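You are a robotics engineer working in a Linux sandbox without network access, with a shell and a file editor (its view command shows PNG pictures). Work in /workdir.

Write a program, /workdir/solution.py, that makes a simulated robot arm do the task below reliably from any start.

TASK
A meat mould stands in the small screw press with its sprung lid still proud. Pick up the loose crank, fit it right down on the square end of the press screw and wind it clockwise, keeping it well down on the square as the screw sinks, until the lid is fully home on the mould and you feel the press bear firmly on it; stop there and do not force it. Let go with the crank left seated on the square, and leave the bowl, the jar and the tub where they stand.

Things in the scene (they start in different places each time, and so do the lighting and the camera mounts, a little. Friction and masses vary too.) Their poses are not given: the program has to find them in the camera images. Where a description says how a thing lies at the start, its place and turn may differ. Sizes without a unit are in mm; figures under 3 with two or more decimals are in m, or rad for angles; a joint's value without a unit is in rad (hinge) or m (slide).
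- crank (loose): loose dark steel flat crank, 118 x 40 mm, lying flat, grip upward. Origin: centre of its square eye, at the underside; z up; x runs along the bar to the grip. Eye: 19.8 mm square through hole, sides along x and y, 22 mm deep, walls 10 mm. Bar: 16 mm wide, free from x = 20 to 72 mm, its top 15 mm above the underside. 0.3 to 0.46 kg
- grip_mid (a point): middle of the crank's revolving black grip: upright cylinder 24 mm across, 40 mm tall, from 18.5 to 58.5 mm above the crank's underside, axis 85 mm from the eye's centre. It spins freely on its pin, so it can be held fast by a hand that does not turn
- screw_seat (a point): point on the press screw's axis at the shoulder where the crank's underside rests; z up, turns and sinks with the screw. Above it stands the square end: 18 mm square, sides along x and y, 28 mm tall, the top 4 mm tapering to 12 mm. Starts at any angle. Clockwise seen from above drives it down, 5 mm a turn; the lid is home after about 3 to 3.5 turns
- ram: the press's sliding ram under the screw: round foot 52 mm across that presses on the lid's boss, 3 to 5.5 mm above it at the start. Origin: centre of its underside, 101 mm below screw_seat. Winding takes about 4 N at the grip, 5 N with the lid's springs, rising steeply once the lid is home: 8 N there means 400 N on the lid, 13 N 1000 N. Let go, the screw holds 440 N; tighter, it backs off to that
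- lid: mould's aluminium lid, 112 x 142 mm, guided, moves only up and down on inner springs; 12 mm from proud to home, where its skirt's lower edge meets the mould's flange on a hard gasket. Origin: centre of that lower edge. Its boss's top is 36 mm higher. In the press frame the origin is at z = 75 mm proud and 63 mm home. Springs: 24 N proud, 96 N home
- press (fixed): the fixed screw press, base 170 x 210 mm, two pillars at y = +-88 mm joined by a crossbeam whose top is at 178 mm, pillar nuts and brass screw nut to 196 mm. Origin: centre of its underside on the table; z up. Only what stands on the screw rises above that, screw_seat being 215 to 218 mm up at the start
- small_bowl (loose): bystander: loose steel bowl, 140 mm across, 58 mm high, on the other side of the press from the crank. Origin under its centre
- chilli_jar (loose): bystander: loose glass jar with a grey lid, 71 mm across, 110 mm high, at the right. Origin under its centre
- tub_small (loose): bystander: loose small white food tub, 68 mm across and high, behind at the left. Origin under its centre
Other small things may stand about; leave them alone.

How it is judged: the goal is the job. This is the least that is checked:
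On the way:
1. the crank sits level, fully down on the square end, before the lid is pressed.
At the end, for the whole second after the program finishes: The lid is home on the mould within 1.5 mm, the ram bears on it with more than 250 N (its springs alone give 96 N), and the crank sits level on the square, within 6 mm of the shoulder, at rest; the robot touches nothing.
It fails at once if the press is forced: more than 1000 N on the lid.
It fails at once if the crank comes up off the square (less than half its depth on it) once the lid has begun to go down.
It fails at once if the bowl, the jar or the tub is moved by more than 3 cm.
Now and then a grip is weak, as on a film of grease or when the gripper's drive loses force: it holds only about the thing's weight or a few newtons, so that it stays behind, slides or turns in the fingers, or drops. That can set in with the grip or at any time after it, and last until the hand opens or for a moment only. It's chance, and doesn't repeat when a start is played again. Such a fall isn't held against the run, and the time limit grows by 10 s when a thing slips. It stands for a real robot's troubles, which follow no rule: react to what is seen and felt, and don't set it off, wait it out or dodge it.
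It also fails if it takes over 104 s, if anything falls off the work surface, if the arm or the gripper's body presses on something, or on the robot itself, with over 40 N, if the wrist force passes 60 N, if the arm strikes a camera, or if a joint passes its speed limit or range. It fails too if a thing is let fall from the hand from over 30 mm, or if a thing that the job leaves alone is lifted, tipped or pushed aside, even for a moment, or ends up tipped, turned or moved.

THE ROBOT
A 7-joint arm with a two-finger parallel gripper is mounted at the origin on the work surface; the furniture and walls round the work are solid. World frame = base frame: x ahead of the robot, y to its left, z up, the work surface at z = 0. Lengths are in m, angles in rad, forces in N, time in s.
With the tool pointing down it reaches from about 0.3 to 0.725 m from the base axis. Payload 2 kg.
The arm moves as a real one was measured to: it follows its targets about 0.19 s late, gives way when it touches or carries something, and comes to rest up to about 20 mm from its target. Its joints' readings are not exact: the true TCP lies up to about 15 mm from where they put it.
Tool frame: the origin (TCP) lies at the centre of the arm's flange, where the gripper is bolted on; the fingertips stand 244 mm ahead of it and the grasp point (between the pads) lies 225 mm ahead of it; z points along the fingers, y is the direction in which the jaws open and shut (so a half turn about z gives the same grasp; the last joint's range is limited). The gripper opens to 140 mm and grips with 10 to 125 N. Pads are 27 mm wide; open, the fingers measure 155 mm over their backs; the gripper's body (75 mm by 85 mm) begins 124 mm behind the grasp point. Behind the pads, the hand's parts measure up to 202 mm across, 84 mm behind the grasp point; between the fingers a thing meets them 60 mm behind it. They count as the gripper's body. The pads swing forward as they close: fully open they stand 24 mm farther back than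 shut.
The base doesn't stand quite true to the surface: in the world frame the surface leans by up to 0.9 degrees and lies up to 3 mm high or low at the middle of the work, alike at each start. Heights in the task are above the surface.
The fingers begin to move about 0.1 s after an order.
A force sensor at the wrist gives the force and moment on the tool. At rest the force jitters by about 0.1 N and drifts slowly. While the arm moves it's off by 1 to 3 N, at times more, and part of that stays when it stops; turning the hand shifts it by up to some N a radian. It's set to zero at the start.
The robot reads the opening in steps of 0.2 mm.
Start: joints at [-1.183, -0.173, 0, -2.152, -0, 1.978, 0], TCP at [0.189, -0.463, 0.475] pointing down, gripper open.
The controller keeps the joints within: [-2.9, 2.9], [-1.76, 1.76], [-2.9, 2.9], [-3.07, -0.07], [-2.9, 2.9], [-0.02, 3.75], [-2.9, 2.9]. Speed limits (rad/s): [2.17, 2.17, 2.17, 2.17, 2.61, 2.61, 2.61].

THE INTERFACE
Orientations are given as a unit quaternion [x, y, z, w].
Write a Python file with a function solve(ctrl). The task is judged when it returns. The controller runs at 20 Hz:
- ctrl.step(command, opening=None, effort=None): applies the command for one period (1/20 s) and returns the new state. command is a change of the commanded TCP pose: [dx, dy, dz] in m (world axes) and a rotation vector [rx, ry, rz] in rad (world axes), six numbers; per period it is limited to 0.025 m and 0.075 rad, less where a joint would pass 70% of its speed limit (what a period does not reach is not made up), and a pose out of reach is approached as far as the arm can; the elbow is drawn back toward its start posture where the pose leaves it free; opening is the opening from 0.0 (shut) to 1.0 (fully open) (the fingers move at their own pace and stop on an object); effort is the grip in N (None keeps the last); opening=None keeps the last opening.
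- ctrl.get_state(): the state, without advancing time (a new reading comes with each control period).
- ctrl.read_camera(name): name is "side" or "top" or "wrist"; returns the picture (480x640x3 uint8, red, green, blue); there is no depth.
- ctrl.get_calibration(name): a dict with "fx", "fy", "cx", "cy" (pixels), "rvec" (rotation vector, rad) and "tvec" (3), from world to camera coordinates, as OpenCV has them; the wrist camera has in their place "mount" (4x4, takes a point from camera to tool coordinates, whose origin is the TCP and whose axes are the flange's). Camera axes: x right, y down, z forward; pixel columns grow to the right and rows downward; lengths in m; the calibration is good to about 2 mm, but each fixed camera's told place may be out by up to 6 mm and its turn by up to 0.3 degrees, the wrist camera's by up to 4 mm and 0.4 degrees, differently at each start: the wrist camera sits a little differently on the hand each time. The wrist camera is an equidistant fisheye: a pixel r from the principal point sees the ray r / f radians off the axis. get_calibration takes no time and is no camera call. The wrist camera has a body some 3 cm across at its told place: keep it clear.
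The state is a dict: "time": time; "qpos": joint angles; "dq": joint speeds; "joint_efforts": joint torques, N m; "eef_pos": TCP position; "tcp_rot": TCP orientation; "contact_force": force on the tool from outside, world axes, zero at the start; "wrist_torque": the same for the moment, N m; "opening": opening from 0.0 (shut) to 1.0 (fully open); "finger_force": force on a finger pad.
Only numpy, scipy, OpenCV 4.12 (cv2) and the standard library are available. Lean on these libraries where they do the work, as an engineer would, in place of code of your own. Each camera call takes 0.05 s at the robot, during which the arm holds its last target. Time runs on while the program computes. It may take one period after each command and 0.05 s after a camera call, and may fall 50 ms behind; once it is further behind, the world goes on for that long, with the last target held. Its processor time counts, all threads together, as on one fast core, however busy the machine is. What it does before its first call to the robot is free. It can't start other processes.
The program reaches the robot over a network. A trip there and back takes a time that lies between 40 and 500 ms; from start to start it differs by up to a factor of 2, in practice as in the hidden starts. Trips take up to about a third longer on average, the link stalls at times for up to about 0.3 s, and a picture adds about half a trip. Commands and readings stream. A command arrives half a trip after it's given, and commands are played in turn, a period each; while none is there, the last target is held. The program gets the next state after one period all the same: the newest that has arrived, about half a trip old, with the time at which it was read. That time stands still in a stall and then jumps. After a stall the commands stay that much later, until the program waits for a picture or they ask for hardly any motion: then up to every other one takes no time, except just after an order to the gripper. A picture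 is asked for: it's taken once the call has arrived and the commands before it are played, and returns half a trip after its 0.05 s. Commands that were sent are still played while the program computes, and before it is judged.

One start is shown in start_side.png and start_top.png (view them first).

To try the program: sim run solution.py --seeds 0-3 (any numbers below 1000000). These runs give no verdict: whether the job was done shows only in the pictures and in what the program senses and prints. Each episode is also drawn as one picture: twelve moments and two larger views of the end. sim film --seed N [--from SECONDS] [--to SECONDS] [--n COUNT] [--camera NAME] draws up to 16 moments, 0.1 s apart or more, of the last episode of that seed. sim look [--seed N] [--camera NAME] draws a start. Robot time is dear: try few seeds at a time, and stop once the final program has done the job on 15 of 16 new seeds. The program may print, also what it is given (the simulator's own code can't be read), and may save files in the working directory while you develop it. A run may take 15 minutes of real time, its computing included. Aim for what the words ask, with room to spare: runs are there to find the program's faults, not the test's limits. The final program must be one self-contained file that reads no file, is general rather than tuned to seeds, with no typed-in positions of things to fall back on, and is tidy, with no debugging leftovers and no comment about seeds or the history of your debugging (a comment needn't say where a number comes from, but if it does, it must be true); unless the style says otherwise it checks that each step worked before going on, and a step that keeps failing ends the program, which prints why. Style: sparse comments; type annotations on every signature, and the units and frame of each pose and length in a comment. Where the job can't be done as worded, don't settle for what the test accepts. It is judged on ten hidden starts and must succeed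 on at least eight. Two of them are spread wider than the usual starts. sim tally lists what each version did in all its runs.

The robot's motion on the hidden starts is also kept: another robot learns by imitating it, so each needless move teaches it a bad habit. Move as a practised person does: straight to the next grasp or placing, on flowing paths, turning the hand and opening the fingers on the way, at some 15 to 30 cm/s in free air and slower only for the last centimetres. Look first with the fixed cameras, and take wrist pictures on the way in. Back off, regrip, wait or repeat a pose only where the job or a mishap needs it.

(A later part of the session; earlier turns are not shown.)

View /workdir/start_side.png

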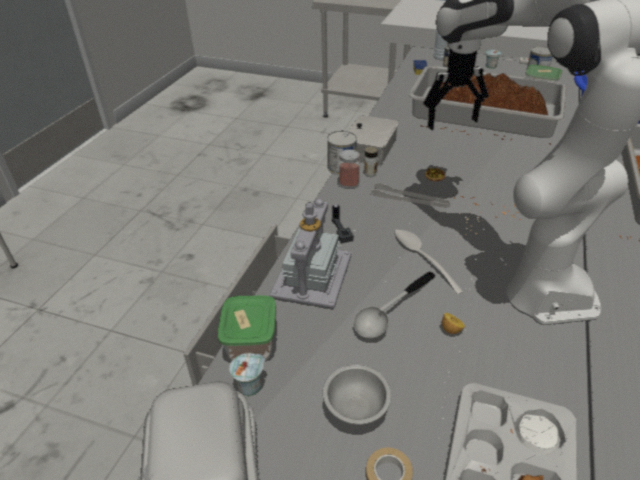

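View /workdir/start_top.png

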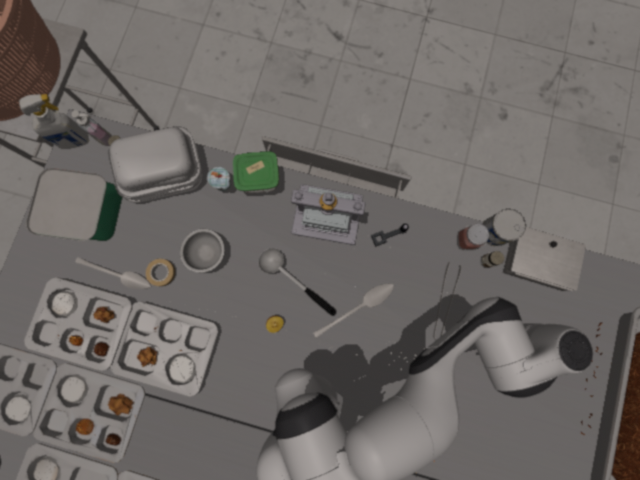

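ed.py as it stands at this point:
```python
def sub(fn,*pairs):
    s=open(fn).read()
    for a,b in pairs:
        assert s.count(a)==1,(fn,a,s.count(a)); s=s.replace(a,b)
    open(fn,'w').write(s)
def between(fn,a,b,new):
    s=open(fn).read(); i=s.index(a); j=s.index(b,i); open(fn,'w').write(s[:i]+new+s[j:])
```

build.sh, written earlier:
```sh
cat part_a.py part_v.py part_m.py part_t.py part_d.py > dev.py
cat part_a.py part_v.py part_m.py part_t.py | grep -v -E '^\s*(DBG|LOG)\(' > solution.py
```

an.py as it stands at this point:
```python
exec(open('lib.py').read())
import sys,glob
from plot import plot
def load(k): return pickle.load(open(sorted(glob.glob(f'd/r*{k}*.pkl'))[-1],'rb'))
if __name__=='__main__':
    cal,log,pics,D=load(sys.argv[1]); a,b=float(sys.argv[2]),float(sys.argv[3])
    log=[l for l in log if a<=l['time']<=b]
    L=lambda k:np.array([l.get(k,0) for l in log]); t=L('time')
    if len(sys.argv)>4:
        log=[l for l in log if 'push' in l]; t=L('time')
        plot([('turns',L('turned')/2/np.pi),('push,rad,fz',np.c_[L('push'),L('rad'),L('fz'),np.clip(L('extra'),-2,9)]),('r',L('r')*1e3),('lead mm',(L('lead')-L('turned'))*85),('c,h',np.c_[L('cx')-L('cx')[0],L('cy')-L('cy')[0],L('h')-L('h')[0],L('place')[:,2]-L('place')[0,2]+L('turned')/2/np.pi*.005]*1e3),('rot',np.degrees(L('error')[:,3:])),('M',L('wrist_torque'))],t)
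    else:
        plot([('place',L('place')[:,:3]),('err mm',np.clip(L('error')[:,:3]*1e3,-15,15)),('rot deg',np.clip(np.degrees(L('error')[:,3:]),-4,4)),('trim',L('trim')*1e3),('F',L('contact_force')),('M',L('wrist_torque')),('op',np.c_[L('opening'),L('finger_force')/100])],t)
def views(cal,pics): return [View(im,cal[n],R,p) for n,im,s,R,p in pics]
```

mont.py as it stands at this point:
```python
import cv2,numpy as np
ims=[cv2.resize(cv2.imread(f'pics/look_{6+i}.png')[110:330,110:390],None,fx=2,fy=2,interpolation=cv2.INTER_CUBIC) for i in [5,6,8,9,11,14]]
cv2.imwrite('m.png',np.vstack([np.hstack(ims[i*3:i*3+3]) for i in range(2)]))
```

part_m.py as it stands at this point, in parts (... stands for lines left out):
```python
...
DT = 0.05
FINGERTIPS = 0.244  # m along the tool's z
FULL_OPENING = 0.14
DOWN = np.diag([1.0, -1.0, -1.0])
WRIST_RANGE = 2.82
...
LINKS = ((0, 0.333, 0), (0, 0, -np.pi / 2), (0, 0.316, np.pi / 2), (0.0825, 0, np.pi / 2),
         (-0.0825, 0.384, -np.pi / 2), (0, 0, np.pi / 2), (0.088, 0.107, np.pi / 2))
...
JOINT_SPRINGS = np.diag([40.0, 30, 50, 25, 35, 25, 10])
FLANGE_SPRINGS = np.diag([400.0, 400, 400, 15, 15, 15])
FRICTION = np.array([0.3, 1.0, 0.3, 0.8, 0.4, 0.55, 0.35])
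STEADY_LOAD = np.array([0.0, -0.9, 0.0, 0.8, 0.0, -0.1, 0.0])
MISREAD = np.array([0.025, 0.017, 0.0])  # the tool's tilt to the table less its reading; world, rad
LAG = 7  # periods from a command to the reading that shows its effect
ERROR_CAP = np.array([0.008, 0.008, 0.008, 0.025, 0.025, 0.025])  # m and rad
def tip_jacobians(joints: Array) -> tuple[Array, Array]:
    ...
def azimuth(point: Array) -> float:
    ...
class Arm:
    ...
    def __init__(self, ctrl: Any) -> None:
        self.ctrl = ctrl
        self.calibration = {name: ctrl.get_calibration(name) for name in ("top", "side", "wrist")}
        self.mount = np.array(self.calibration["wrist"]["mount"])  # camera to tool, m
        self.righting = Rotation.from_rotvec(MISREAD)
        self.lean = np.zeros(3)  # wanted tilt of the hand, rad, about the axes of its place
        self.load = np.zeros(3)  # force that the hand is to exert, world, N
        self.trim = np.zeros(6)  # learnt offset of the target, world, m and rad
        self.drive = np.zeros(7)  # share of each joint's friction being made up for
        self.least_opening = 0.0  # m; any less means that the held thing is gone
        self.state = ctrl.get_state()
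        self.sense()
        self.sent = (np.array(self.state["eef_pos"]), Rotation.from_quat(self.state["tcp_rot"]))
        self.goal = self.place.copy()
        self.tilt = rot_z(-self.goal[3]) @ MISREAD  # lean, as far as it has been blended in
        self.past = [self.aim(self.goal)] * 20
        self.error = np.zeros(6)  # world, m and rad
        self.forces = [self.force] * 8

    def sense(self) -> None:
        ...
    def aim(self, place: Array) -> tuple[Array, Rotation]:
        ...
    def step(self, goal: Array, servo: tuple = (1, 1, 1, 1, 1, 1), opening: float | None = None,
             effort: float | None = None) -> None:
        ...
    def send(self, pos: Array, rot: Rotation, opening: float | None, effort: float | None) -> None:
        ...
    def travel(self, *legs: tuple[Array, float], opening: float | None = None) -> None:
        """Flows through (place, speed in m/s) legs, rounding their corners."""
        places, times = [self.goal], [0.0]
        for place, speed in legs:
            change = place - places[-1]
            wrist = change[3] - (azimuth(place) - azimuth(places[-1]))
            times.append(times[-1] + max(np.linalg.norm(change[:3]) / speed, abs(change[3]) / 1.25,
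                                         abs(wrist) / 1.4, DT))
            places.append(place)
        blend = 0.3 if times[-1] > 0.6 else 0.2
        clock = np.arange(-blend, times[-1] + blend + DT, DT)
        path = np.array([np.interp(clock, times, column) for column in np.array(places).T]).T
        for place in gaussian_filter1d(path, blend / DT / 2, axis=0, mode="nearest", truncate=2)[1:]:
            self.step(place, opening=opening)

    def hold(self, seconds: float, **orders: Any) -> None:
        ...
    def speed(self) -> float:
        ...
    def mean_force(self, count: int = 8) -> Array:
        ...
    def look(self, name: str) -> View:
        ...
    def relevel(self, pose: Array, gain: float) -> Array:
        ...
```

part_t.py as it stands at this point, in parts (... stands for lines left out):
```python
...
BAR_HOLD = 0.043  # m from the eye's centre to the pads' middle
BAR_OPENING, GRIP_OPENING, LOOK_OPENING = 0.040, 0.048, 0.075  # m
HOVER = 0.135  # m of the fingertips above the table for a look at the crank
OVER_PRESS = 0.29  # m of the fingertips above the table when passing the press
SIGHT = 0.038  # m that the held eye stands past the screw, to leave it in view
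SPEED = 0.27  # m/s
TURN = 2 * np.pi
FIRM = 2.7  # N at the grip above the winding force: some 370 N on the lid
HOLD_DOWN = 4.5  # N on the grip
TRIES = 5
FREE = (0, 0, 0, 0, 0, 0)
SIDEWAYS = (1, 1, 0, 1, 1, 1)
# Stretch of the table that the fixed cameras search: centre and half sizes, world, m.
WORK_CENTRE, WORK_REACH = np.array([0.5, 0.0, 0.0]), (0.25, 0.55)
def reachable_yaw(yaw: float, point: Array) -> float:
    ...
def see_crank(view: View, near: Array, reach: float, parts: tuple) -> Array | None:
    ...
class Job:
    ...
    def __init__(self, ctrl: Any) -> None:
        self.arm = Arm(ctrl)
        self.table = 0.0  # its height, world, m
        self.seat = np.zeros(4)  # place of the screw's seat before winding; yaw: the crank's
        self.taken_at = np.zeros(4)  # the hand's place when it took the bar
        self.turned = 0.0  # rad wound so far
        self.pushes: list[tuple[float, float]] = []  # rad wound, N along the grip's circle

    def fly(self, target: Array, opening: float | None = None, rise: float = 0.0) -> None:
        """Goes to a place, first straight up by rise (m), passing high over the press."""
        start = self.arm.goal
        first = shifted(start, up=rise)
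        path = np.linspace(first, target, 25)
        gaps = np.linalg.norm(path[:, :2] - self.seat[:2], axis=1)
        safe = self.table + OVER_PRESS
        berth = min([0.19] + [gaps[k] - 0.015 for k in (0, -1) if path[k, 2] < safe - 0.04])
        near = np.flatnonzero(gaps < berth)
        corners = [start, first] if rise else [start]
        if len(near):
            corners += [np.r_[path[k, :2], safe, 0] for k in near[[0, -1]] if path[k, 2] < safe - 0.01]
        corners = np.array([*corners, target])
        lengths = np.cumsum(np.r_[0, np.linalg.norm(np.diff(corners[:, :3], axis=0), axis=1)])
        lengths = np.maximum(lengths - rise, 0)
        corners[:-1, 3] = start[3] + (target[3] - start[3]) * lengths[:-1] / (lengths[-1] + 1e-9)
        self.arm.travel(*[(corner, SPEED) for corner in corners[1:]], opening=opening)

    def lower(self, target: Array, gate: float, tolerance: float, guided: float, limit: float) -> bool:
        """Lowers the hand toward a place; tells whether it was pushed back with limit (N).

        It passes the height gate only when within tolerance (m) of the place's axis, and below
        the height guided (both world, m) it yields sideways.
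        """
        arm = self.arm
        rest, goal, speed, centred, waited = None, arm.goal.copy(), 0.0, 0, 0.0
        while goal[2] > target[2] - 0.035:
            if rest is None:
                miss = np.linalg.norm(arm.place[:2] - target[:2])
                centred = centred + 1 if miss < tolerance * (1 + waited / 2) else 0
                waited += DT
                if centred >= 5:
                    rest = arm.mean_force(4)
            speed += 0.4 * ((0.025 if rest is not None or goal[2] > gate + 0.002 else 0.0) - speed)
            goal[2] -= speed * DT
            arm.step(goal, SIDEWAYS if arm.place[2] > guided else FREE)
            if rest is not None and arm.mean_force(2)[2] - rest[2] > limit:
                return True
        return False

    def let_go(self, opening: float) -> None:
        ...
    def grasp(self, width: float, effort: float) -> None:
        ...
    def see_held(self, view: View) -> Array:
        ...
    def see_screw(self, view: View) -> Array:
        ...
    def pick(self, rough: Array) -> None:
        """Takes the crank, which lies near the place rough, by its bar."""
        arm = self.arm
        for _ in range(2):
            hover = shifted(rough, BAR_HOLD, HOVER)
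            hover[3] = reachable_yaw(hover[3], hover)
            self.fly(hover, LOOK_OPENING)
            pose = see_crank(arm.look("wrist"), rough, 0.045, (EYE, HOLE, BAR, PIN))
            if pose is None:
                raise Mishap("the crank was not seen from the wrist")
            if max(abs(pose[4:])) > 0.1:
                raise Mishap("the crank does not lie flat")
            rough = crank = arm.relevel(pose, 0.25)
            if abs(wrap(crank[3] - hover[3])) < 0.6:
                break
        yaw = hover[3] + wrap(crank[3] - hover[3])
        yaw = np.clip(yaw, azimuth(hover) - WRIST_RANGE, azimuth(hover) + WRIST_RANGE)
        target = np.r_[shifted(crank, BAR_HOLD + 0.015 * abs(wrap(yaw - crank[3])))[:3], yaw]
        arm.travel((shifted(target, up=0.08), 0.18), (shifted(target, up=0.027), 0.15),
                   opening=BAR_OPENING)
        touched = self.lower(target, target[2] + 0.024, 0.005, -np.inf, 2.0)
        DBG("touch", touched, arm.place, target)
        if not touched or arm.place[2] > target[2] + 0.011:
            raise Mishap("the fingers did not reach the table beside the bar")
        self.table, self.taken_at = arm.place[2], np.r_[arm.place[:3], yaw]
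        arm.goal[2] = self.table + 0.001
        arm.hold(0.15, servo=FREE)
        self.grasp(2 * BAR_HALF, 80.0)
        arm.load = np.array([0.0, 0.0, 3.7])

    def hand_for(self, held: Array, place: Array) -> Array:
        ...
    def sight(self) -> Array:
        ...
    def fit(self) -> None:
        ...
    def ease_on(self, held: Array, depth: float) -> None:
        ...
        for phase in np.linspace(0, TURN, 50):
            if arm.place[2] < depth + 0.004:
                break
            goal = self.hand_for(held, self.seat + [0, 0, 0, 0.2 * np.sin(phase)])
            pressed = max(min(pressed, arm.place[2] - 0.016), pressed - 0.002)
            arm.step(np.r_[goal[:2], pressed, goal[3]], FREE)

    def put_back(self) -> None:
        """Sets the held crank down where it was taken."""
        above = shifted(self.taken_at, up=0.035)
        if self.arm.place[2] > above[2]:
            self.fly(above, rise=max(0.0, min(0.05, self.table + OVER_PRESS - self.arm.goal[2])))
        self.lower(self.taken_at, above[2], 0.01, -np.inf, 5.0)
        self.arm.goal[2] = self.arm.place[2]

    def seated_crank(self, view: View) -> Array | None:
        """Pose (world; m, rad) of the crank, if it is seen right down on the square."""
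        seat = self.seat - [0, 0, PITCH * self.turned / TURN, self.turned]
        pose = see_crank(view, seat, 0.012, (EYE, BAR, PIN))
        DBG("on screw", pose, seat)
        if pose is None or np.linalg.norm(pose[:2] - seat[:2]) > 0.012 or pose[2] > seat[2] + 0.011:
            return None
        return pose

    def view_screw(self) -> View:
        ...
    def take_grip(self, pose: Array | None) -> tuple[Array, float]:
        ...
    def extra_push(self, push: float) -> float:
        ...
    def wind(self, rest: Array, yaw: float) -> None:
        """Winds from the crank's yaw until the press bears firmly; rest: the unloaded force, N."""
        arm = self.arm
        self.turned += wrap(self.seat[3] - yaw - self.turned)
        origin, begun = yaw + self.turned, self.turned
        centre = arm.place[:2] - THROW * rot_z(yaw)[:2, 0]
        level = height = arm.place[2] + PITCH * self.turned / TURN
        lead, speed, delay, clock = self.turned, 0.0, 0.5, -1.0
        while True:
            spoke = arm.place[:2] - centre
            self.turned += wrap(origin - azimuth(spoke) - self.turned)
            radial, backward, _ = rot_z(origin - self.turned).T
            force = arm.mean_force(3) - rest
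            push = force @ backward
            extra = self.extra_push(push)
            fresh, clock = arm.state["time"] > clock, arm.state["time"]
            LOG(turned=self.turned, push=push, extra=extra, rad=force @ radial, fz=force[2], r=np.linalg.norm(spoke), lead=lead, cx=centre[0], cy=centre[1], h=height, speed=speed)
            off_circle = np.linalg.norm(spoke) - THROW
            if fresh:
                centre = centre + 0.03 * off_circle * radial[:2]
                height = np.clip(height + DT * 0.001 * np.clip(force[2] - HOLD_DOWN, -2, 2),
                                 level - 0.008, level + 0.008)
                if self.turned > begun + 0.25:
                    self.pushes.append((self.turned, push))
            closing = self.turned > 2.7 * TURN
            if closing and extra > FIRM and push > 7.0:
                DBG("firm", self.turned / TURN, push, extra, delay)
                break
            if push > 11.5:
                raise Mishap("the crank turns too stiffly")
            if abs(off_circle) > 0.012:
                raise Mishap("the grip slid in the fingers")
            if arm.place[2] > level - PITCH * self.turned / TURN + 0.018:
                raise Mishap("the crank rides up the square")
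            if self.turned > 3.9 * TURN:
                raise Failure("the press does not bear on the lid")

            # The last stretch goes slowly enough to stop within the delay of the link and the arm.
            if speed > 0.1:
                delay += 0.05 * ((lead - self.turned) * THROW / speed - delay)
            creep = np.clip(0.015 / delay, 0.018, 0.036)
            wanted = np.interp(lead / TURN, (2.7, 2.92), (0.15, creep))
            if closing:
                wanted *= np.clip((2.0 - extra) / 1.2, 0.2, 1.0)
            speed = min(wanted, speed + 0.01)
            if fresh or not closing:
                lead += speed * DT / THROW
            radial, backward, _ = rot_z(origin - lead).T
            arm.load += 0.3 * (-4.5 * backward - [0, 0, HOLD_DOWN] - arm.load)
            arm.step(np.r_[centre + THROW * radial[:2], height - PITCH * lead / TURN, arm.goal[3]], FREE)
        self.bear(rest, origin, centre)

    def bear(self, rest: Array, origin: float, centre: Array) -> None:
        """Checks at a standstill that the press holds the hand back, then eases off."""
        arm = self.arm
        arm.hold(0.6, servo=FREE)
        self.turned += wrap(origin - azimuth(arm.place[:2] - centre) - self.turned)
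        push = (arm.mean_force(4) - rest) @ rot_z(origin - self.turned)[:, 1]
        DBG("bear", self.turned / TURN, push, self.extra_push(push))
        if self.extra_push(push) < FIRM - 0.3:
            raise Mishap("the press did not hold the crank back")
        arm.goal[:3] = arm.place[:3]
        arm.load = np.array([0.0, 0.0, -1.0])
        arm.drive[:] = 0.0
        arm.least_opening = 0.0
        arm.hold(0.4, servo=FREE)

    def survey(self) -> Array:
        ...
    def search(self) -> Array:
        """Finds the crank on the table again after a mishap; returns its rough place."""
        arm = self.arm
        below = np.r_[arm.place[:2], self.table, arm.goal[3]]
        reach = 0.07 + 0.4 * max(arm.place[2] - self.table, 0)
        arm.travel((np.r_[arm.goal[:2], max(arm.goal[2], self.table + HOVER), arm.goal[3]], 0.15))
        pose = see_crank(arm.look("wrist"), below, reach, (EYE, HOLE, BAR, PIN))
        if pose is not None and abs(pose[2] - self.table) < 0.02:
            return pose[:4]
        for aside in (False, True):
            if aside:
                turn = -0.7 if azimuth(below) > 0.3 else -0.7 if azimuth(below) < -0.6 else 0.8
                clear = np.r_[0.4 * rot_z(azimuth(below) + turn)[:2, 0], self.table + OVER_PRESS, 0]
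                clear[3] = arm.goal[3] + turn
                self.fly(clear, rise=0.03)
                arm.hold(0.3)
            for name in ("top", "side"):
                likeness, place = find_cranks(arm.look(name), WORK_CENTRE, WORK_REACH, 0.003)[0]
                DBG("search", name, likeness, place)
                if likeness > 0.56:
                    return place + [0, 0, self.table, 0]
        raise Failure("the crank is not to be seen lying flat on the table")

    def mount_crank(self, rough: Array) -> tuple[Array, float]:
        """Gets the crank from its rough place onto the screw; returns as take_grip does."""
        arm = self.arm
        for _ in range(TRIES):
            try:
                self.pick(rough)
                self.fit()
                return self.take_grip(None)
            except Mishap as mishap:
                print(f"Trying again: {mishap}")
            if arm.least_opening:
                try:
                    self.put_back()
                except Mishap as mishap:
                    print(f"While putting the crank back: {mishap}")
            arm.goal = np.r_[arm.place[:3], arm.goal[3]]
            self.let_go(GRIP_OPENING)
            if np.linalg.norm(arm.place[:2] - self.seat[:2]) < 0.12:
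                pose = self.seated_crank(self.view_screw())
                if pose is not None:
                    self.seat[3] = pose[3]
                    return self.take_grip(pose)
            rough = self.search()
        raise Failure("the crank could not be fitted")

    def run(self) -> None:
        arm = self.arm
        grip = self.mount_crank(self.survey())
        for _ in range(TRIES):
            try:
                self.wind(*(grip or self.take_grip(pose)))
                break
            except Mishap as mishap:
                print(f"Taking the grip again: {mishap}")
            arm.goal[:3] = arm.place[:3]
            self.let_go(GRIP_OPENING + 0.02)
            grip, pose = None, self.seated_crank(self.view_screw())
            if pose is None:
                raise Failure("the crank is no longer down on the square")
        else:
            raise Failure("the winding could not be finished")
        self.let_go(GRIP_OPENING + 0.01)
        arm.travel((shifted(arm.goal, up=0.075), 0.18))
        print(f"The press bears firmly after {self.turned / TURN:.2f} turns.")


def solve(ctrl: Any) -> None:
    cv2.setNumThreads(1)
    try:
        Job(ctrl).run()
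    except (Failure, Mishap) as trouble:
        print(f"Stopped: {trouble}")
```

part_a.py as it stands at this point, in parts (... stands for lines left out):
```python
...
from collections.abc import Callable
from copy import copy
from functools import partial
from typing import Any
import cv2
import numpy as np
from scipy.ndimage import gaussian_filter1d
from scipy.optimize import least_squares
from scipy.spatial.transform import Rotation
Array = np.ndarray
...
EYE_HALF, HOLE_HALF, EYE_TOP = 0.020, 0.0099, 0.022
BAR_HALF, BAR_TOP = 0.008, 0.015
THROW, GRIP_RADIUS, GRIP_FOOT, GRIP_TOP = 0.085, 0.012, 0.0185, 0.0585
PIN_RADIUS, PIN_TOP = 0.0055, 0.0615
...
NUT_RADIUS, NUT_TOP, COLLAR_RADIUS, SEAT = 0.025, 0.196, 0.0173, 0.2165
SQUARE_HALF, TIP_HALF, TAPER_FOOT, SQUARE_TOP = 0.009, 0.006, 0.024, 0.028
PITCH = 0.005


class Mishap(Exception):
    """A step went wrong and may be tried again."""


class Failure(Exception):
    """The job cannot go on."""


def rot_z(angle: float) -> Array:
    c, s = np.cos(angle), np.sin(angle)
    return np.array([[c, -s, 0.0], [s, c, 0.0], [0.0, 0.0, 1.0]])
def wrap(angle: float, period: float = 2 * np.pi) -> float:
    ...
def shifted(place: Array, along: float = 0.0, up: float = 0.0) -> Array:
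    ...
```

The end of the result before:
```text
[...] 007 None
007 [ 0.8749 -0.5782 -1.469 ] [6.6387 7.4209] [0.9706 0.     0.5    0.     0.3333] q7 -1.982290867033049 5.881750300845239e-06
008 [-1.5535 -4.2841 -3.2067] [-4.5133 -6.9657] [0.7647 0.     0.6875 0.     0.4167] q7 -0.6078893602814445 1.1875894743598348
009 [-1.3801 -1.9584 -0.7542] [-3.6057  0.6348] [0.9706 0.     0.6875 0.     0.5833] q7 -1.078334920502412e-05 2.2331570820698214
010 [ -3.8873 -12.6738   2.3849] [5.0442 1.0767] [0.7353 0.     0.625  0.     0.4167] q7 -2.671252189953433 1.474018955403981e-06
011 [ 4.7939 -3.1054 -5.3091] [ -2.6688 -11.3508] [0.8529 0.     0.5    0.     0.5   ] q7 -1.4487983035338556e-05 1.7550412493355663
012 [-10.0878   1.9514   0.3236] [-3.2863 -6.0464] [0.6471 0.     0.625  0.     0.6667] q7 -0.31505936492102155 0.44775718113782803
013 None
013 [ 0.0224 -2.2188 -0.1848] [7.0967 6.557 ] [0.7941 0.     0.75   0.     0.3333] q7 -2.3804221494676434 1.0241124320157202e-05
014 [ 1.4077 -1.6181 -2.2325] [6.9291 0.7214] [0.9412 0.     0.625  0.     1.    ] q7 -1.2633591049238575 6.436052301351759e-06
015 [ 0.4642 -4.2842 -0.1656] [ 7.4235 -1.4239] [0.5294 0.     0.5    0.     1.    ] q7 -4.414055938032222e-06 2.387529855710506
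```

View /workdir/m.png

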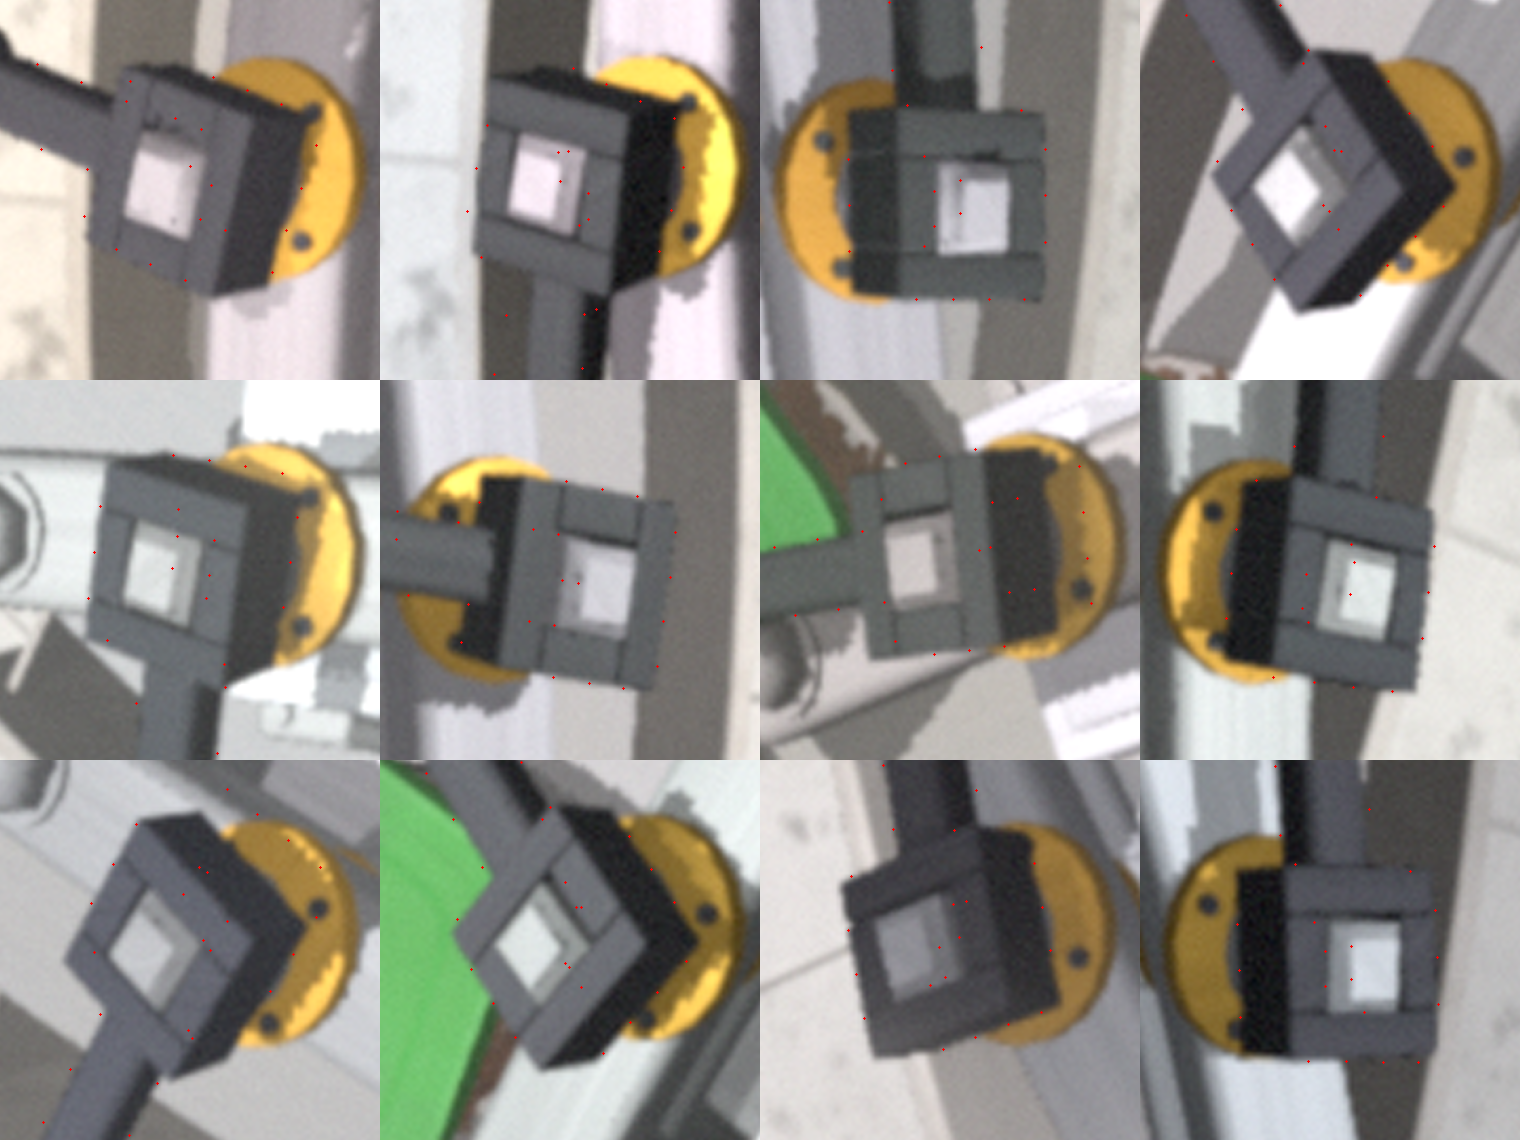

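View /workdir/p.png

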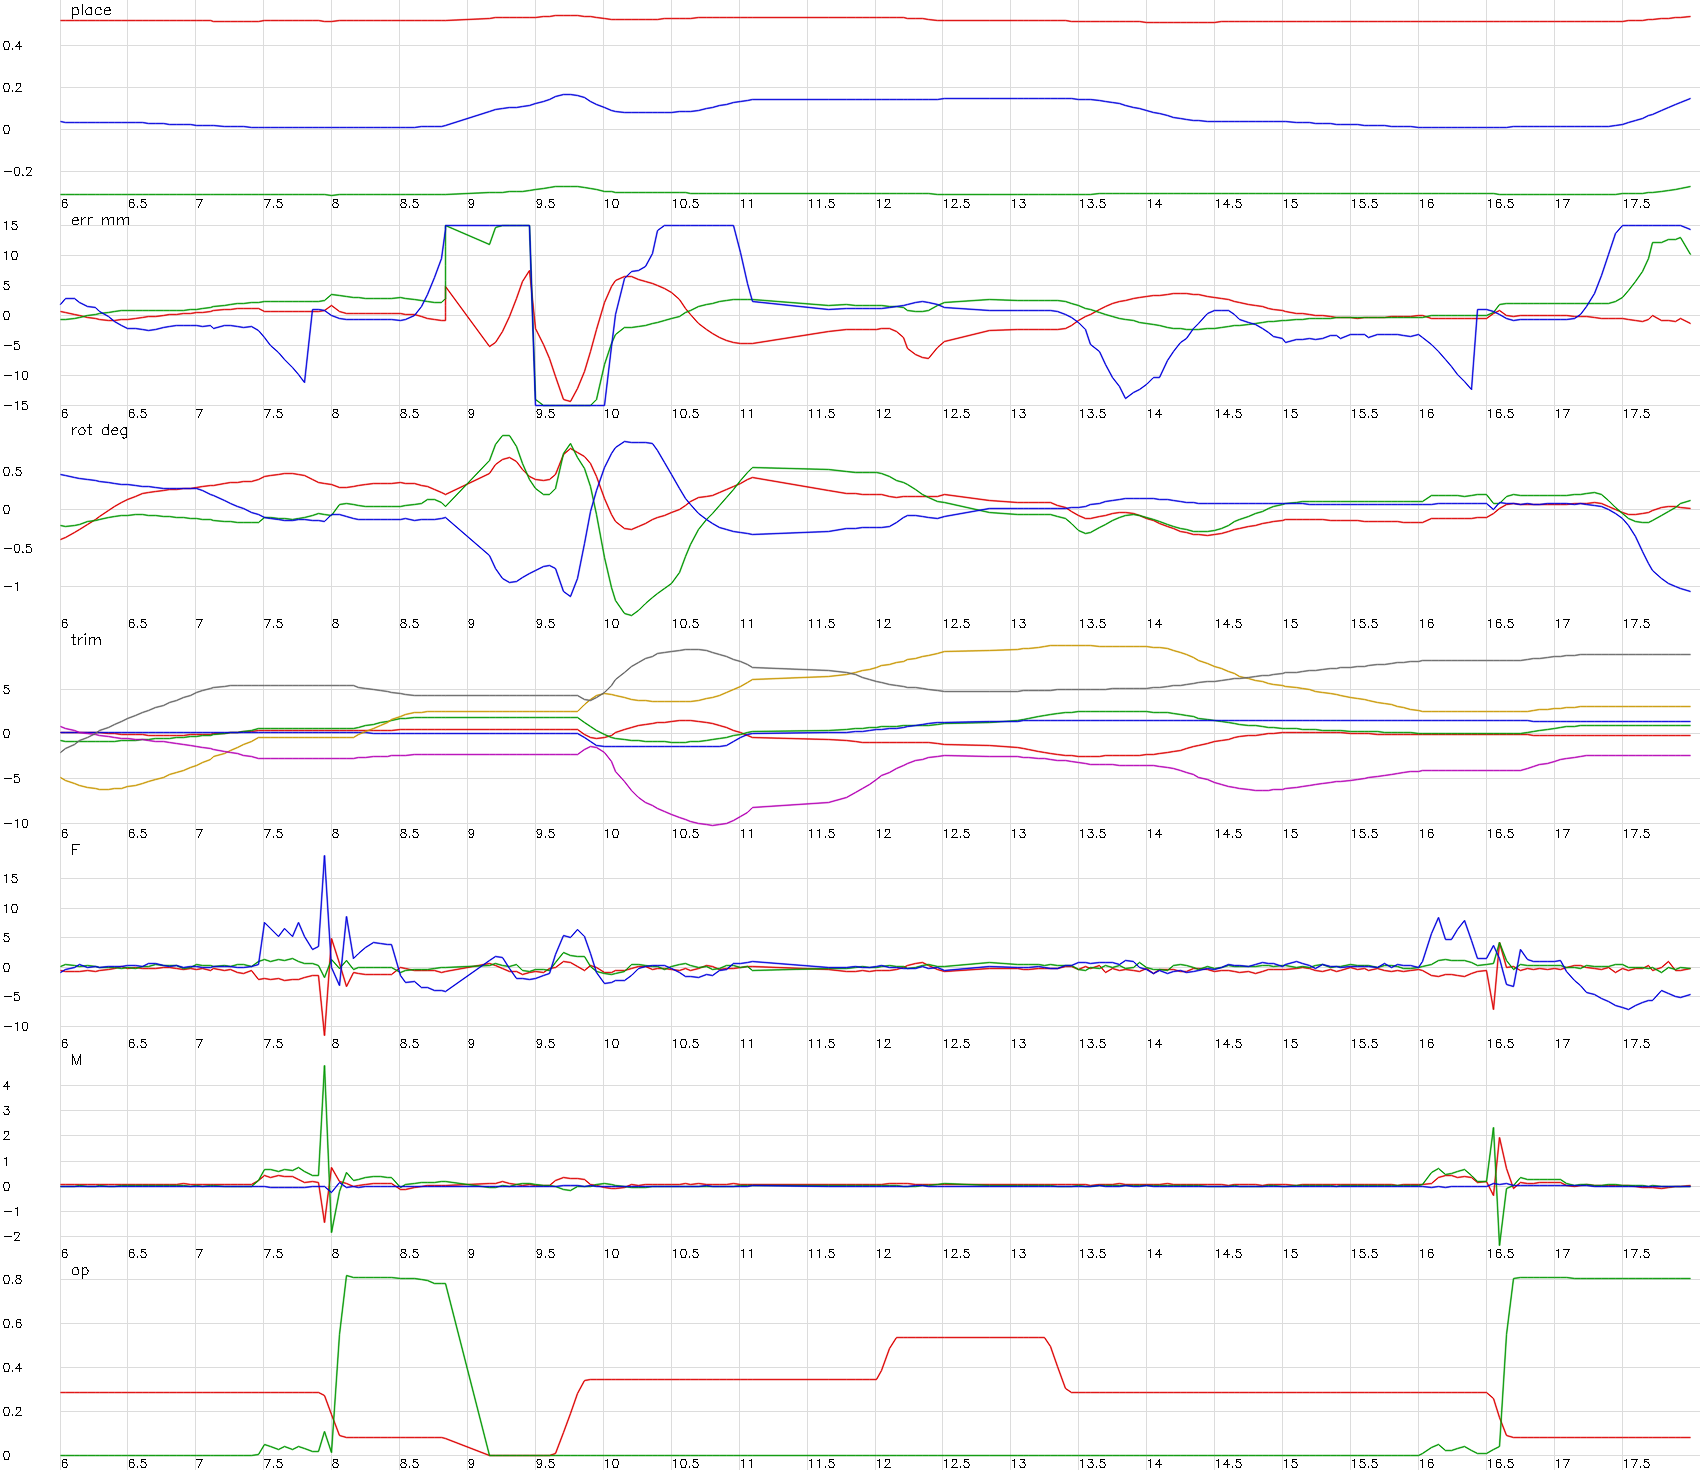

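```bash
cd /workdir; cat > a5.py <<'E'
exec(open('an.py').read().replace("__name__=='__main__'","0"))
for k in sys.argv[1:]:
    cal,log,pics,D=load(k+'_')
    I=[i for i,l in enumerate(log) if 'push' in l]; w=log[I[-1]]; c=np.array([w['cx'],w['cy']])
    s=w['place'][:2]-c; b=rot_z(np.arctan2(s[1],s[0]))[:,1]
    rest=log[I[-1]+40]['contact_force']
    print(k,' '.join(f"{(l['contact_force']-rest)@b:.1f}/{-(l['place'][:3]-w['place'][:3])@b*1e3:.0f}{'o' if l['opening']>.17 else ''}" for l in log[I[-1]:I[-1]+36:2]))
E
python3 a5.py 004 005 006 007 008 009 010 011 012 013 014 015
cat > t7.py <<'E'
exec(open('lib.py').read())
cal,log,pics=pickle.load(open('d/e1.pkl','rb')); R=[]
for i in range(160):
    im=cv2.imread(f'pics/look_{6+i}.png')[...,::-1].copy(); v=mkview(cal,'top',im,None)
    p=find_cranks(v,np.array([.5,0,0]),(.24,.52),.003)[0][1]; n=find_nut(v,np.array([.52,0,.2]),(.22,.3),.002)[1]
    b=shifted(p,.043); az=np.arctan2(b[1],b[0])
    red=(v.plan(im,np.arange(.4,.7,.003),np.arange(-.6,-.35,.003),.04).astype(int)); m=(red[...,0]>1.5*red[...,1])
    j=np.array([.4,-.6])+.003*np.argwhere(m).mean(0)[::-1]
    R.append((np.linalg.norm(b[:2]-n[:2]),np.pi-abs(wrap(p[3]-az)),-np.hypot(*b[:2]),np.hypot(*b[:2]),np.linalg.norm(b[:2]-j),-np.hypot(*n[:2])))
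R=np.array(R)
for k,n in enumerate(['press','dead','far','near','jar','farpress']): o=np.argsort(R[:,k])[:6]; print(n,o,R[o,k])
E
python3 t7.py
```

```text
004 8.8/0 8.7/1 9.0/1 9.1/2 9.4/2 9.5/2 9.3/2 9.4/2 9.1/2 5.3/1 1.0/-2 0.4/-3 0.5/-3 0.0/-2o 0.0/-1o 0.1/-1o 0.2/-1o 0.3/-0o
005 8.5/0 9.1/2 9.3/4 9.7/6 10.0/6 10.0/6 9.9/6 10.0/6 9.9/6 10.0/6 5.9/6 1.2/3 1.1/2 1.1/1 -0.4/2o -0.0/3o -0.1/5o -0.4/5o
006 8.9/0 8.9/1 9.4/2 9.5/2 9.2/2 9.3/2 9.5/2 9.3/2 9.4/2 6.2/2 2.4/0 0.8/-1 1.0/-1 1.0/-1o 0.4/-0o 0.2/0o 0.4/0o 0.5/1o
007 9.6/0 9.6/1 9.8/2 10.0/3 10.4/3 10.4/3 10.5/3 10.5/4 10.5/4 10.5/4 2.8/2 1.1/-1 0.5/-1 0.3/-1o 0.1/-0o 0.3/0o 0.3/0o 0.0/0o
008 8.3/0 8.1/0 8.6/1 8.6/1 8.6/1 8.5/1 8.5/1 8.6/1 8.6/1 2.5/-1 1.1/-4 0.6/-5 0.6/-5 -0.9/-4o -0.5/-4o -0.4/-4o -0.4/-4o -0.3/-3o
009 8.7/0 8.7/1 9.0/3 9.2/3 9.5/3 9.6/4 9.8/4 9.8/4 9.6/4 9.8/4 3.0/3 1.1/1 0.4/0 0.5/0 -0.5/0o 0.2/0o -0.1/1o -0.0/1o
010 8.7/0 9.1/3 9.3/4 9.3/5 9.3/5 9.3/5 9.2/5 9.3/5 9.2/5 6.5/5 2.5/3 1.9/2 1.7/2 0.3/2o 0.1/3o -0.1/3o 0.0/3o -0.1/3o
011 8.7/0 8.5/1 8.6/2 9.1/3 9.5/3 9.6/4 9.6/4 9.4/4 9.5/4 6.9/4 2.1/2 1.2/1 1.4/0 1.5/0o -0.2/2o -0.2/3o -0.4/3o -0.4/3o
012 9.1/0 9.1/0 9.4/1 9.7/1 9.6/1 9.7/1 9.5/2 9.5/2 9.5/2 9.4/2 3.3/0 1.6/-2 1.3/-3 -0.8/-2o -0.4/-1o -0.4/-1o -0.1/-0o 0.0/0o
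013 9.0/0 9.0/1 8.9/2 8.9/3 9.1/3 9.1/3 9.1/3 9.1/3 9.3/4 9.2/4 9.4/4 1.4/0 0.6/-1 -0.1/-0o -0.2/0o -0.1/0o -0.1/0o 0.0/1o
014 8.7/0 9.0/2 9.3/4 10.0/5 10.1/6 10.1/6 9.9/6 10.1/6 7.9/6 2.5/4 1.5/3 1.0/3 1.2/3 -0.5/4o -0.2/6o -0.1/7o 0.0/7o 0.2/8o
015 9.6/0 9.8/2 10.4/4 10.1/6 10.7/7 10.8/7 10.6/7 10.7/7 10.6/7 10.6/8 10.0/8 2.6/6 1.7/4 1.5/4 1.3/4 0.0/5o 0.0/6o -0.0/6o
press [ 79  72  10 156  85 150] [0.1654 0.1919 0.199  0.2001 0.2016 0.2037]
dead [ 68  91 158  28  13 139] [0.0307 0.072  0.0962 0.1081 0.1119 0.1455]
far [ 53  76 140  86  30  62] [-0.7321 -0.73   -0.7009 -0.6995 -0.696  -0.6951]
near [141  10  88 155  20 145] [0.4609 0.4656 0.4799 0.4828 0.4864 0.4912]
jar [ 69 149  60 113 136  43] [0.0642 0.0823 0.0968 0.0969 0.0969 0.1045]
farpress [13 46 51 76 82 17] [-0.5983 -0.5978 -0.5961 -0.5935 -0.5932 -0.5927]
/workdir/t7.py:8: RuntimeWarning: Mean of empty slice.
  j=np.array([.4,-.6])+.003*np.argwhere(m).mean(0)[::-1]
numpy/_core/_methods.py:136: RuntimeWarning: invalid value encountered in divide
  ret = um.true_divide(
```

```bash
cd /workdir; python3 - <<'E'
from ed import *
sub('part_m.py',
("""            times.append(times[-1] + max(np.linalg.norm(change[:3]) / speed, abs(change[3]) / 1.25,
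                                         abs(wrist) / 1.4, DT))""","""            times.append(times[-1] + max(np.linalg.norm(change[:3]) / speed, abs(change[3]) / 1.25,
                                         abs(wrist) / 1.4, 1e-6))"""))
between('part_t.py',"    def fly(","    def lower(",'''    def fly(self, target: Array, opening: float | None = None, rise: float = 0.0) -> None:
        """Goes to a place, first straight up by rise (m), clear of the base and over the press."""
        path = np.linspace(shifted(self.arm.goal, up=rise), target, 25)
        radii = np.linalg.norm(path[:, :2], axis=1)
        path[:, :2] *= np.maximum(min(0.34, radii[0], radii[-1]) / radii, 1)[:, None]
        gaps = np.linalg.norm(path[:, :2] - self.seat[:2], axis=1)
        safe = self.table + OVER_PRESS
        berth = min([0.19] + [gaps[k] - 0.015 for k in (0, -1) if path[k, 2] < safe - 0.04])
        near = np.flatnonzero(gaps[1:-1] < berth) + 1
        if len(near):
            arch = np.interp(range(25), [0, near[0], near[-1], 24], [path[0, 2], safe, safe, target[2]])
            path[:, 2] = np.maximum(path[:, 2], arch)
        lengths = np.cumsum(np.linalg.norm(np.diff(path[:, :3], axis=0), axis=1) + 1e-9)
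        path[1:, 3] = path[0, 3] + (target[3] - path[0, 3]) * lengths / lengths[-1]
        self.arm.travel(*[(place, SPEED) for place in path], opening=opening)

''')
between('part_t.py',"        for aside in (False, True):","            for name in",'''        for aside in (False, True):
            if aside:
                bearing = -1.1 if azimuth(below) < 0.3 else -0.3
                self.fly(np.r_[0.38 * rot_z(bearing)[:2, 0], self.table + OVER_PRESS, bearing], rise=0.03)
                arm.hold(0.3)
''')
between('part_t.py',"    def mount_crank(","def solve(",'''    def mount_crank(self, rough: Array) -> tuple[Array, float]:
        """Gets the crank from its rough place onto the screw; returns as take_grip does."""
        arm = self.arm
        for _ in range(TRIES):
            try:
                self.pick(rough)
                self.fit()
                return self.take_grip(None)
            except Mishap as mishap:
                print(f"Trying again: {mishap}")
                unseen = isinstance(mishap, Unseen)
            if arm.least_opening:
                self.put_back()
            self.let_go(GRIP_OPENING)
            if np.linalg.norm(arm.goal[:2] - self.seat[:2]) < 0.12:
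                pose = self.seated_crank(self.view_screw())
                if pose is not None:
                    self.seat[3] = pose[3]
                    return self.take_grip(pose)
            if unseen or np.linalg.norm(arm.place[:3] - shifted(rough, BAR_HOLD)[:3]) > 0.12:
                rough = self.search()
        raise Failure("the crank could not be fitted")

    def wind_home(self, rest: Array, yaw: float) -> None:
        """Winds as wind does, taking the grip again whenever it is lost."""
        arm, pose = self.arm, None
        for _ in range(TRIES):
            try:
                if pose is not None:
                    rest, yaw = self.take_grip(pose)
                return self.wind(rest, yaw)
            except Mishap as mishap:
                print(f"Taking the grip again: {mishap}")
            if arm.least_opening:
                arm.goal[:3] = (arm.goal[:3] + arm.place[:3]) / 2
            self.let_go(GRIP_OPENING + 0.02)
            pose = self.seated_crank(self.view_screw())
            if pose is None:
                raise Failure("the crank is no longer down on the square")
        raise Failure("the winding could not be finished")

    def run(self) -> None:
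        self.wind_home(*self.mount_crank(self.survey()))
        self.let_go(GRIP_OPENING + 0.01)
        self.arm.travel((shifted(self.arm.goal, up=0.075), 0.18))
        print(f"The press bears firmly after {self.turned / TURN:.2f} turns.")


''')
between('part_t.py',"    def put_back(","    def seated_crank(",'''    def put_back(self) -> None:
        """Sets the held crank down where it was taken."""
        arm, above = self.arm, shifted(self.taken_at, up=0.04)
        try:
            self.fly(above, rise=max(0.0, self.table + OVER_PRESS - arm.goal[2]))
            self.lower(self.taken_at, above[2], 0.01, -np.inf, 6.0)
            arm.goal[2] = arm.place[2]
        except Mishap as mishap:
            print(f"While putting the crank back: {mishap}")

''')
sub('part_t.py',
('raise Mishap("the crank was not seen from the wrist")','raise Unseen("the crank was not seen from the wrist")'),
('raise Mishap("the crank does not lie flat")','raise Unseen("the crank does not lie flat")'),
("FIRM = 2.7  # N at the grip above the winding force: some 370 N","FIRM = 3.0  # N at the grip above the winding force: some 400 N"),
("< FIRM - 0.3:","< FIRM - 0.5:"),
("arm.load = np.array([0.0, 0.0, -1.0])","arm.load = -1.5 * backward - [0, 0, 2.0]"),
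("        push = (arm.mean_force(4) - rest) @ rot_z(origin - self.turned)[:, 1]\n","        backward = rot_z(origin - self.turned)[:, 1]\n        push = (arm.mean_force(4) - rest) @ backward\n"),
("        lead, speed, delay, clock = self.turned, 0.0, 0.5, -1.0\n","        lead, speed, delay, clock, slack = self.turned, 0.0, 0.5, -1.0, 0\n"),
("""                if self.turned > begun + 0.25:
                    self.pushes.append((self.turned, push))
""","""                if self.turned > begun + 0.25:
                    self.pushes.append((self.turned, push))
                    slack = slack + 1 if push < 1.0 or arm.state["finger_force"] < 12.0 else 0
"""),
("if abs(off_circle) > 0.012:","if abs(off_circle) > 0.012 or slack > 8:"),
)
sub('part_a.py',('class Failure(','''class Unseen(Mishap):
    """The crank is not where it was expected."""


class Failure('''))
E
sh build.sh; sim run dev.py --seeds 69,79,68,53,116,149 | grep -v -E "final|done|grasp|on screw|firm "
```

```text
seed 69: ran (44.94 s, 2.14 s of it while the program computed)
  peaks (forces smoothed over 0.04 s; joint_speed as a share of its limit): {'wrist_N': 14.97, 'joint_speed': 0.56}
  printed:
    0.0 survey [0.55  0.004 0.2   0.   ] 0.8976 [ 0.5724 -0.4011  0.      3.0916]
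    3.62 crank [ 0.5717 -0.4093  0.0129  3.0437 -0.0053  0.0077] [1.     1.     0.6875 0.     1.    ]
    5.38 touch True [ 0.5301 -0.4063  0.0493 -3.2349] [ 0.5294 -0.4044  0.013  -3.2395]
    Trying again: the fingers did not reach the table beside the bar
    6.91 crank [ 0.5711 -0.4053  0.0097  3.0464  0.003  -0.    ] [1.     1.     0.8125 0.     1.    ]
    9.87 touch True [ 0.528  -0.4014  0.0124 -3.2363] [ 0.528  -0.4012  0.0096 -3.2367]
    13.37 held [-0.0473 -0.0005 -0.003  -0.0054 -0.0132 -0.0097] [0.9706 1.     0.     0.     1.    ]
    13.37 screw [ 0.5539  0.0061  0.2238 -0.     -0.0041 -0.0015] [1.     0.8958] [0.0269 0.0162 0.    ] 59 0.8622 0.4924
    14.72 held [-0.0472 -0.0004 -0.0029 -0.005  -0.0172 -0.0064] [1. 1. 0. 0. 1.]
    14.72 screw [ 0.5575  0.0056  0.2243 -0.     -0.0006 -0.0032] [1.     0.9167] [0.0273 0.0175 0.    ] 62 0.7087 0.5026
    19.07 seated [ 0.5364 -0.0357  0.2255 -2.0549] [ 0.5359 -0.0361  0.2265 -2.0545]
    20.8 crank [ 0.5588  0.0075  0.2255 -2.1004  0.1107  0.0027] [0.9412 0.     1.     0.     1.    ]
    39.23 bear 3.2089 10.6163 4.5041
    The press bears firmly after 3.21 turns.
    d/r018_2031.pkl
seed 79: ran (33.67 s, 2.93 s of it while the program computed)
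  peaks (forces smoothed over 0.04 s; joint_speed as a share of its limit): {'wrist_N': 56.48, 'joint_speed': 0.38}
  printed:
    0.0 survey [ 0.568 -0.046  0.2    0.   ] 0.8788 [ 0.5327 -0.2229  0.      2.4883]
    6.21 crank [ 0.5341 -0.2291  0.007   2.4644  0.0053  0.0073] [0.9118 0.85   1.     0.     1.    ]
    8.47 touch True [ 0.5001 -0.2059  0.0343  2.4479] [ 0.5004 -0.2011  0.0069  2.4442]
    Trying again: the fingers did not reach the table beside the bar
    10.24 crank [ 0.5332 -0.2256  0.0052  2.4568  0.0005 -0.0032] [0.9706 1.     1.     0.     1.    ]
    12.43 touch True [ 0.4986 -0.2045  0.0335  2.444 ] [ 0.4995 -0.1985  0.0052  2.4442]
    Trying again: the fingers did not reach the table beside the bar
    14.28 crank [ 0.5345 -0.2261  0.0063  2.4582  0.0046 -0.0016] [0.9706 1.     1.     0.     1.    ]
    17.38 touch True [ 0.4984 -0.2056  0.0322  2.4479] [ 0.5006 -0.1987  0.0063  2.4442]
    Trying again: the fingers did not reach the table beside the bar
    19.11 crank [ 0.5345 -0.2258  0.0068  2.4549 -0.0042 -0.0081] [0.9706 1.     1.     0.     1.    ]
    24.83 touch True [ 0.4795 -0.2172  0.0238  2.425 ] [ 0.5009 -0.1992  0.0068  2.4442]
    Trying again: the fingers did not reach the table beside the bar
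    27.11 crank [ 0.5539 -0.2212  0.0074  2.2668 -0.0077 -0.0052] [1. 1. 1. 0. 1.]
    31.91 touch True [ 0.5366 -0.1879  0.0333  2.2717] [ 0.5264 -0.1891  0.0075  2.2668]
    Trying again: the fingers did not reach the table beside the bar
    Stopped: the crank could not be fitted
    d/r016_5557.pkl
seed 68: ran (45.91 s, 2.11 s of it while the program computed)
  peaks (forces smoothed over 0.04 s; joint_speed as a share of its limit): {'wrist_N': 11.81, 'joint_speed': 0.57}
  printed:
    0.0 survey [0.556 0.046 0.2   0.   ] 0.6433 [ 0.5908 -0.3067  0.      2.7477]
    4.7 crank [ 0.5768 -0.3175  0.0102  2.7218  0.0161  0.01  ] [0.7353 1.     0.5625 0.     1.    ]
    7.9 touch True [ 0.5325 -0.2979  0.0108 -3.3029] [ 0.533  -0.2969  0.01   -3.3047]
    11.62 held [-0.0385 -0.0011 -0.0008  0.0062  0.0237 -0.0094] [0.5882 0.2    0.     0.     0.1667]
    11.62 held [-0.0358 -0.0014 -0.0003  0.0067 -0.2405 -0.0273] [0.5882 0.35   0.     0.     0.3333]
    11.62 held [-0.0497 -0.0012 -0.0016 -0.0005 -0.0216 -0.0051] [1. 1. 0. 0. 1.]
    11.62 screw [ 0.5466  0.0443  0.226   0.     -0.0142  0.0064] [0.9583 0.8958] [ 0.0289  0.0197 -0.    ] 87 0.846 0.4786
    12.99 held [-0.0383 -0.0011 -0.0008  0.0074 -0.0052 -0.0095] [0.5882 0.2    0.     0.     0.25  ]
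    12.99 held [-0.036  -0.001   0.0004  0.0122 -0.2253 -0.0047] [0.5588 0.35   0.     0.     0.25  ]
    12.99 held [-0.0497 -0.0011 -0.0016 -0.0001 -0.0218 -0.0038] [1. 1. 0. 0. 1.]
    12.99 screw [ 0.5473  0.0445  0.2262  0.     -0.0049 -0.0061] [1.    0.875] [ 0.027   0.0239 -0.0001] 85 0.8044 0.4747
    16.73 seated [ 0.5454 -0.0047  0.2257 -1.6597] [ 0.5437 -0.0045  0.2269 -1.6579]
    18.63 crank [ 0.5477  0.0452  0.2274 -1.6268  0.0976 -0.0088] [1. 0. 1. 0. 1.]
    40.54 bear 3.2895 10.2417 4.1948
    The press bears firmly after 3.29 turns.
    d/r019_4494.pkl
seed 53: ran (45.81 s, 2.66 s of it while the program computed)
  peaks (forces smoothed over 0.04 s; joint_speed as a share of its limit): {'wrist_N': 12.58, 'joint_speed': 0.37}
  printed:
    0.0 survey [0.516 0.024 0.2   0.   ] 0.9156 [0.5476 0.3863 0.     2.2788]
    6.81 crank [ 0.5644  0.3962  0.0043  2.2711 -0.0005 -0.0103] [0.9706 0.85   1.     0.     1.    ]
    9.95 touch True [0.536  0.4286 0.0067 2.2696] [0.536  0.4284 0.0042 2.2711]
    13.58 held [-0.0417 -0.0017 -0.0046 -0.0181  0.0037 -0.0234] [0.9706 0.95   0.     0.     1.    ]
    13.58 screw [ 0.5213  0.0263  0.2196  0.      0.0048 -0.0008] [1.     0.9375] [ 0.0232  0.0189 -0.    ] 82 0.9473 0.5567
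    14.92 held [-0.0418 -0.0016 -0.0045 -0.0159  0.0053 -0.0183] [0.9118 1.     0.     0.     1.    ]
    14.92 screw [ 0.5231  0.0253  0.2205  0.     -0.0038 -0.0023] [1.   0.75] [ 0.0235  0.0174 -0.    ] 83 0.8778 0.4905
    18.56 seated [0.5266 0.0668 0.2251 1.4651] [0.5257 0.0672 0.2252 1.4645]
    20.41 crank [ 0.5225  0.0244  0.2214  1.4835  0.0707 -0.0078] [0.8529 0.     0.9375 0.     1.    ]
    39.98 bear 3.2378 9.3028 3.6141
    The press bears firmly after 3.24 turns.
    d/r017_7778.pkl
seed 116: ran (47.72 s, 0.7 s of it while the program computed)
  peaks (forces smoothed over 0.04 s; joint_speed as a share of its limit): {'wrist_N': 12.77, 'joint_speed': 0.39}
  printed:
    0.0 survey [0.524 0.05  0.2   0.   ] 0.702 [ 0.5257 -0.4324  0.      1.6755]
    3.78 crank [ 0.5271 -0.449   0.0125  1.6481  0.003   0.0182] [1.   0.75 1.   0.   1.  ]
    7.02 touch True [ 0.5247 -0.4073  0.0123  1.654 ] [ 0.5254 -0.4057  0.0124  1.6481]
    Trying again: the crank slipped out of the fingers
    10.4 crank [ 0.5334 -0.446   0.0168  1.6384  0.0024 -0.0024] [0.9118 0.95   1.     0.     1.    ]
    11.72 crank [ 0.5314 -0.4448  0.0125  1.6356 -0.0051  0.0021] [1.   0.95 1.   0.   1.  ]
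    14.77 touch True [ 0.5292 -0.4025  0.0125  1.6377] [ 0.5289 -0.4024  0.0125  1.6356]
    19.06 held [-0.0422 -0.0032 -0.0033 -0.0097  0.009  -0.0106] [0.9706 0.9    0.     0.     1.    ]
    19.06 screw [ 0.5348  0.041   0.2196 -0.      0.006   0.0059] [1.     0.8958] [0.0249 0.0119 0.0001] 23 1.0908 0.7075
    20.22 held [-0.0421 -0.0032 -0.0034 -0.0092  0.0067 -0.011 ] [0.9706 1.     0.     0.     1.    ]
    20.22 screw [ 0.5371  0.0431  0.2216  0.     -0.0155 -0.0216] [1.     0.9375] [0.0231 0.0101 0.0001] 34 1.2072 0.6687
    23.78 seated [0.512  0.0784 0.224  2.159 ] [0.5098 0.0783 0.2247 2.1559]
    25.62 crank [ 0.5366  0.0436  0.2223  2.0929  0.0801 -0.0108] [0.8529 0.     0.9375 0.     1.    ]
    41.92 bear 3.1034 9.8574 4.25
    The press bears firmly after 3.10 turns.
    d/r021_3865.pkl
seed 149: ran (41.32 s, 0.61 s of it while the program computed)
  peaks (forces smoothed over 0.04 s; joint_speed as a share of its limit): {'wrist_N': 12.39, 'joint_speed': 0.56}
  printed:
    0.0 survey [ 0.516 -0.028  0.2    0.   ] 0.9306 [ 0.4898 -0.3674  0.      3.2213]
    3.02 crank [ 0.4886 -0.3684  0.0131  3.2209 -0.0154  0.0033] [0.9706 0.9    1.     0.     1.    ]
    5.83 touch True [ 0.4467 -0.3731  0.0108 -3.059 ] [ 0.4472 -0.3714  0.0133 -3.0623]
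    9.49 held [-0.0468 -0.0026  0.0002 -0.0054 -0.0151 -0.0126] [1.   0.95 0.   0.   1.  ]
    9.49 screw [ 0.5221 -0.0296  0.2262  0.      0.0012  0.    ] [1.     0.8958] [0.0261 0.0132 0.0001] 56 0.9385 0.5943
    10.79 held [-0.0468 -0.0025  0.0003 -0.0054 -0.0124 -0.0101] [0.9412 1.     0.     0.     1.    ]
    10.79 screw [ 0.5245 -0.0282  0.2257 -0.     -0.0057 -0.0036] [1.     0.9167] [0.0261 0.0129 0.0001] 54 0.8979 0.5604
    15.08 seated [ 0.4997 -0.0672  0.2252 -2.1941] [ 0.4987 -0.0674  0.2249 -2.1937]
    16.92 crank [ 0.5247 -0.0272  0.2281 -2.1496  0.0631 -0.0008] [0.9706 0.     0.9375 0.     1.    ]
    35.89 bear 3.1877 10.0856 4.6225
    The press bears firmly after 3.19 turns.
    d/r020_0755.pkl
seed 53 drawn, picture: /workdir/pics/film_24_53.png
seed 68 drawn, picture: /workdir/pics/film_24_68.png
seed 69 drawn, picture: /workdir/pics/film_24_69.png
seed 79 drawn, picture: /workdir/pics/film_24_79.png
seed 116 drawn, picture: /workdir/pics/film_24_116.png
seed 149 drawn, picture: /workdir/pics/film_24_149.png
6 run
```

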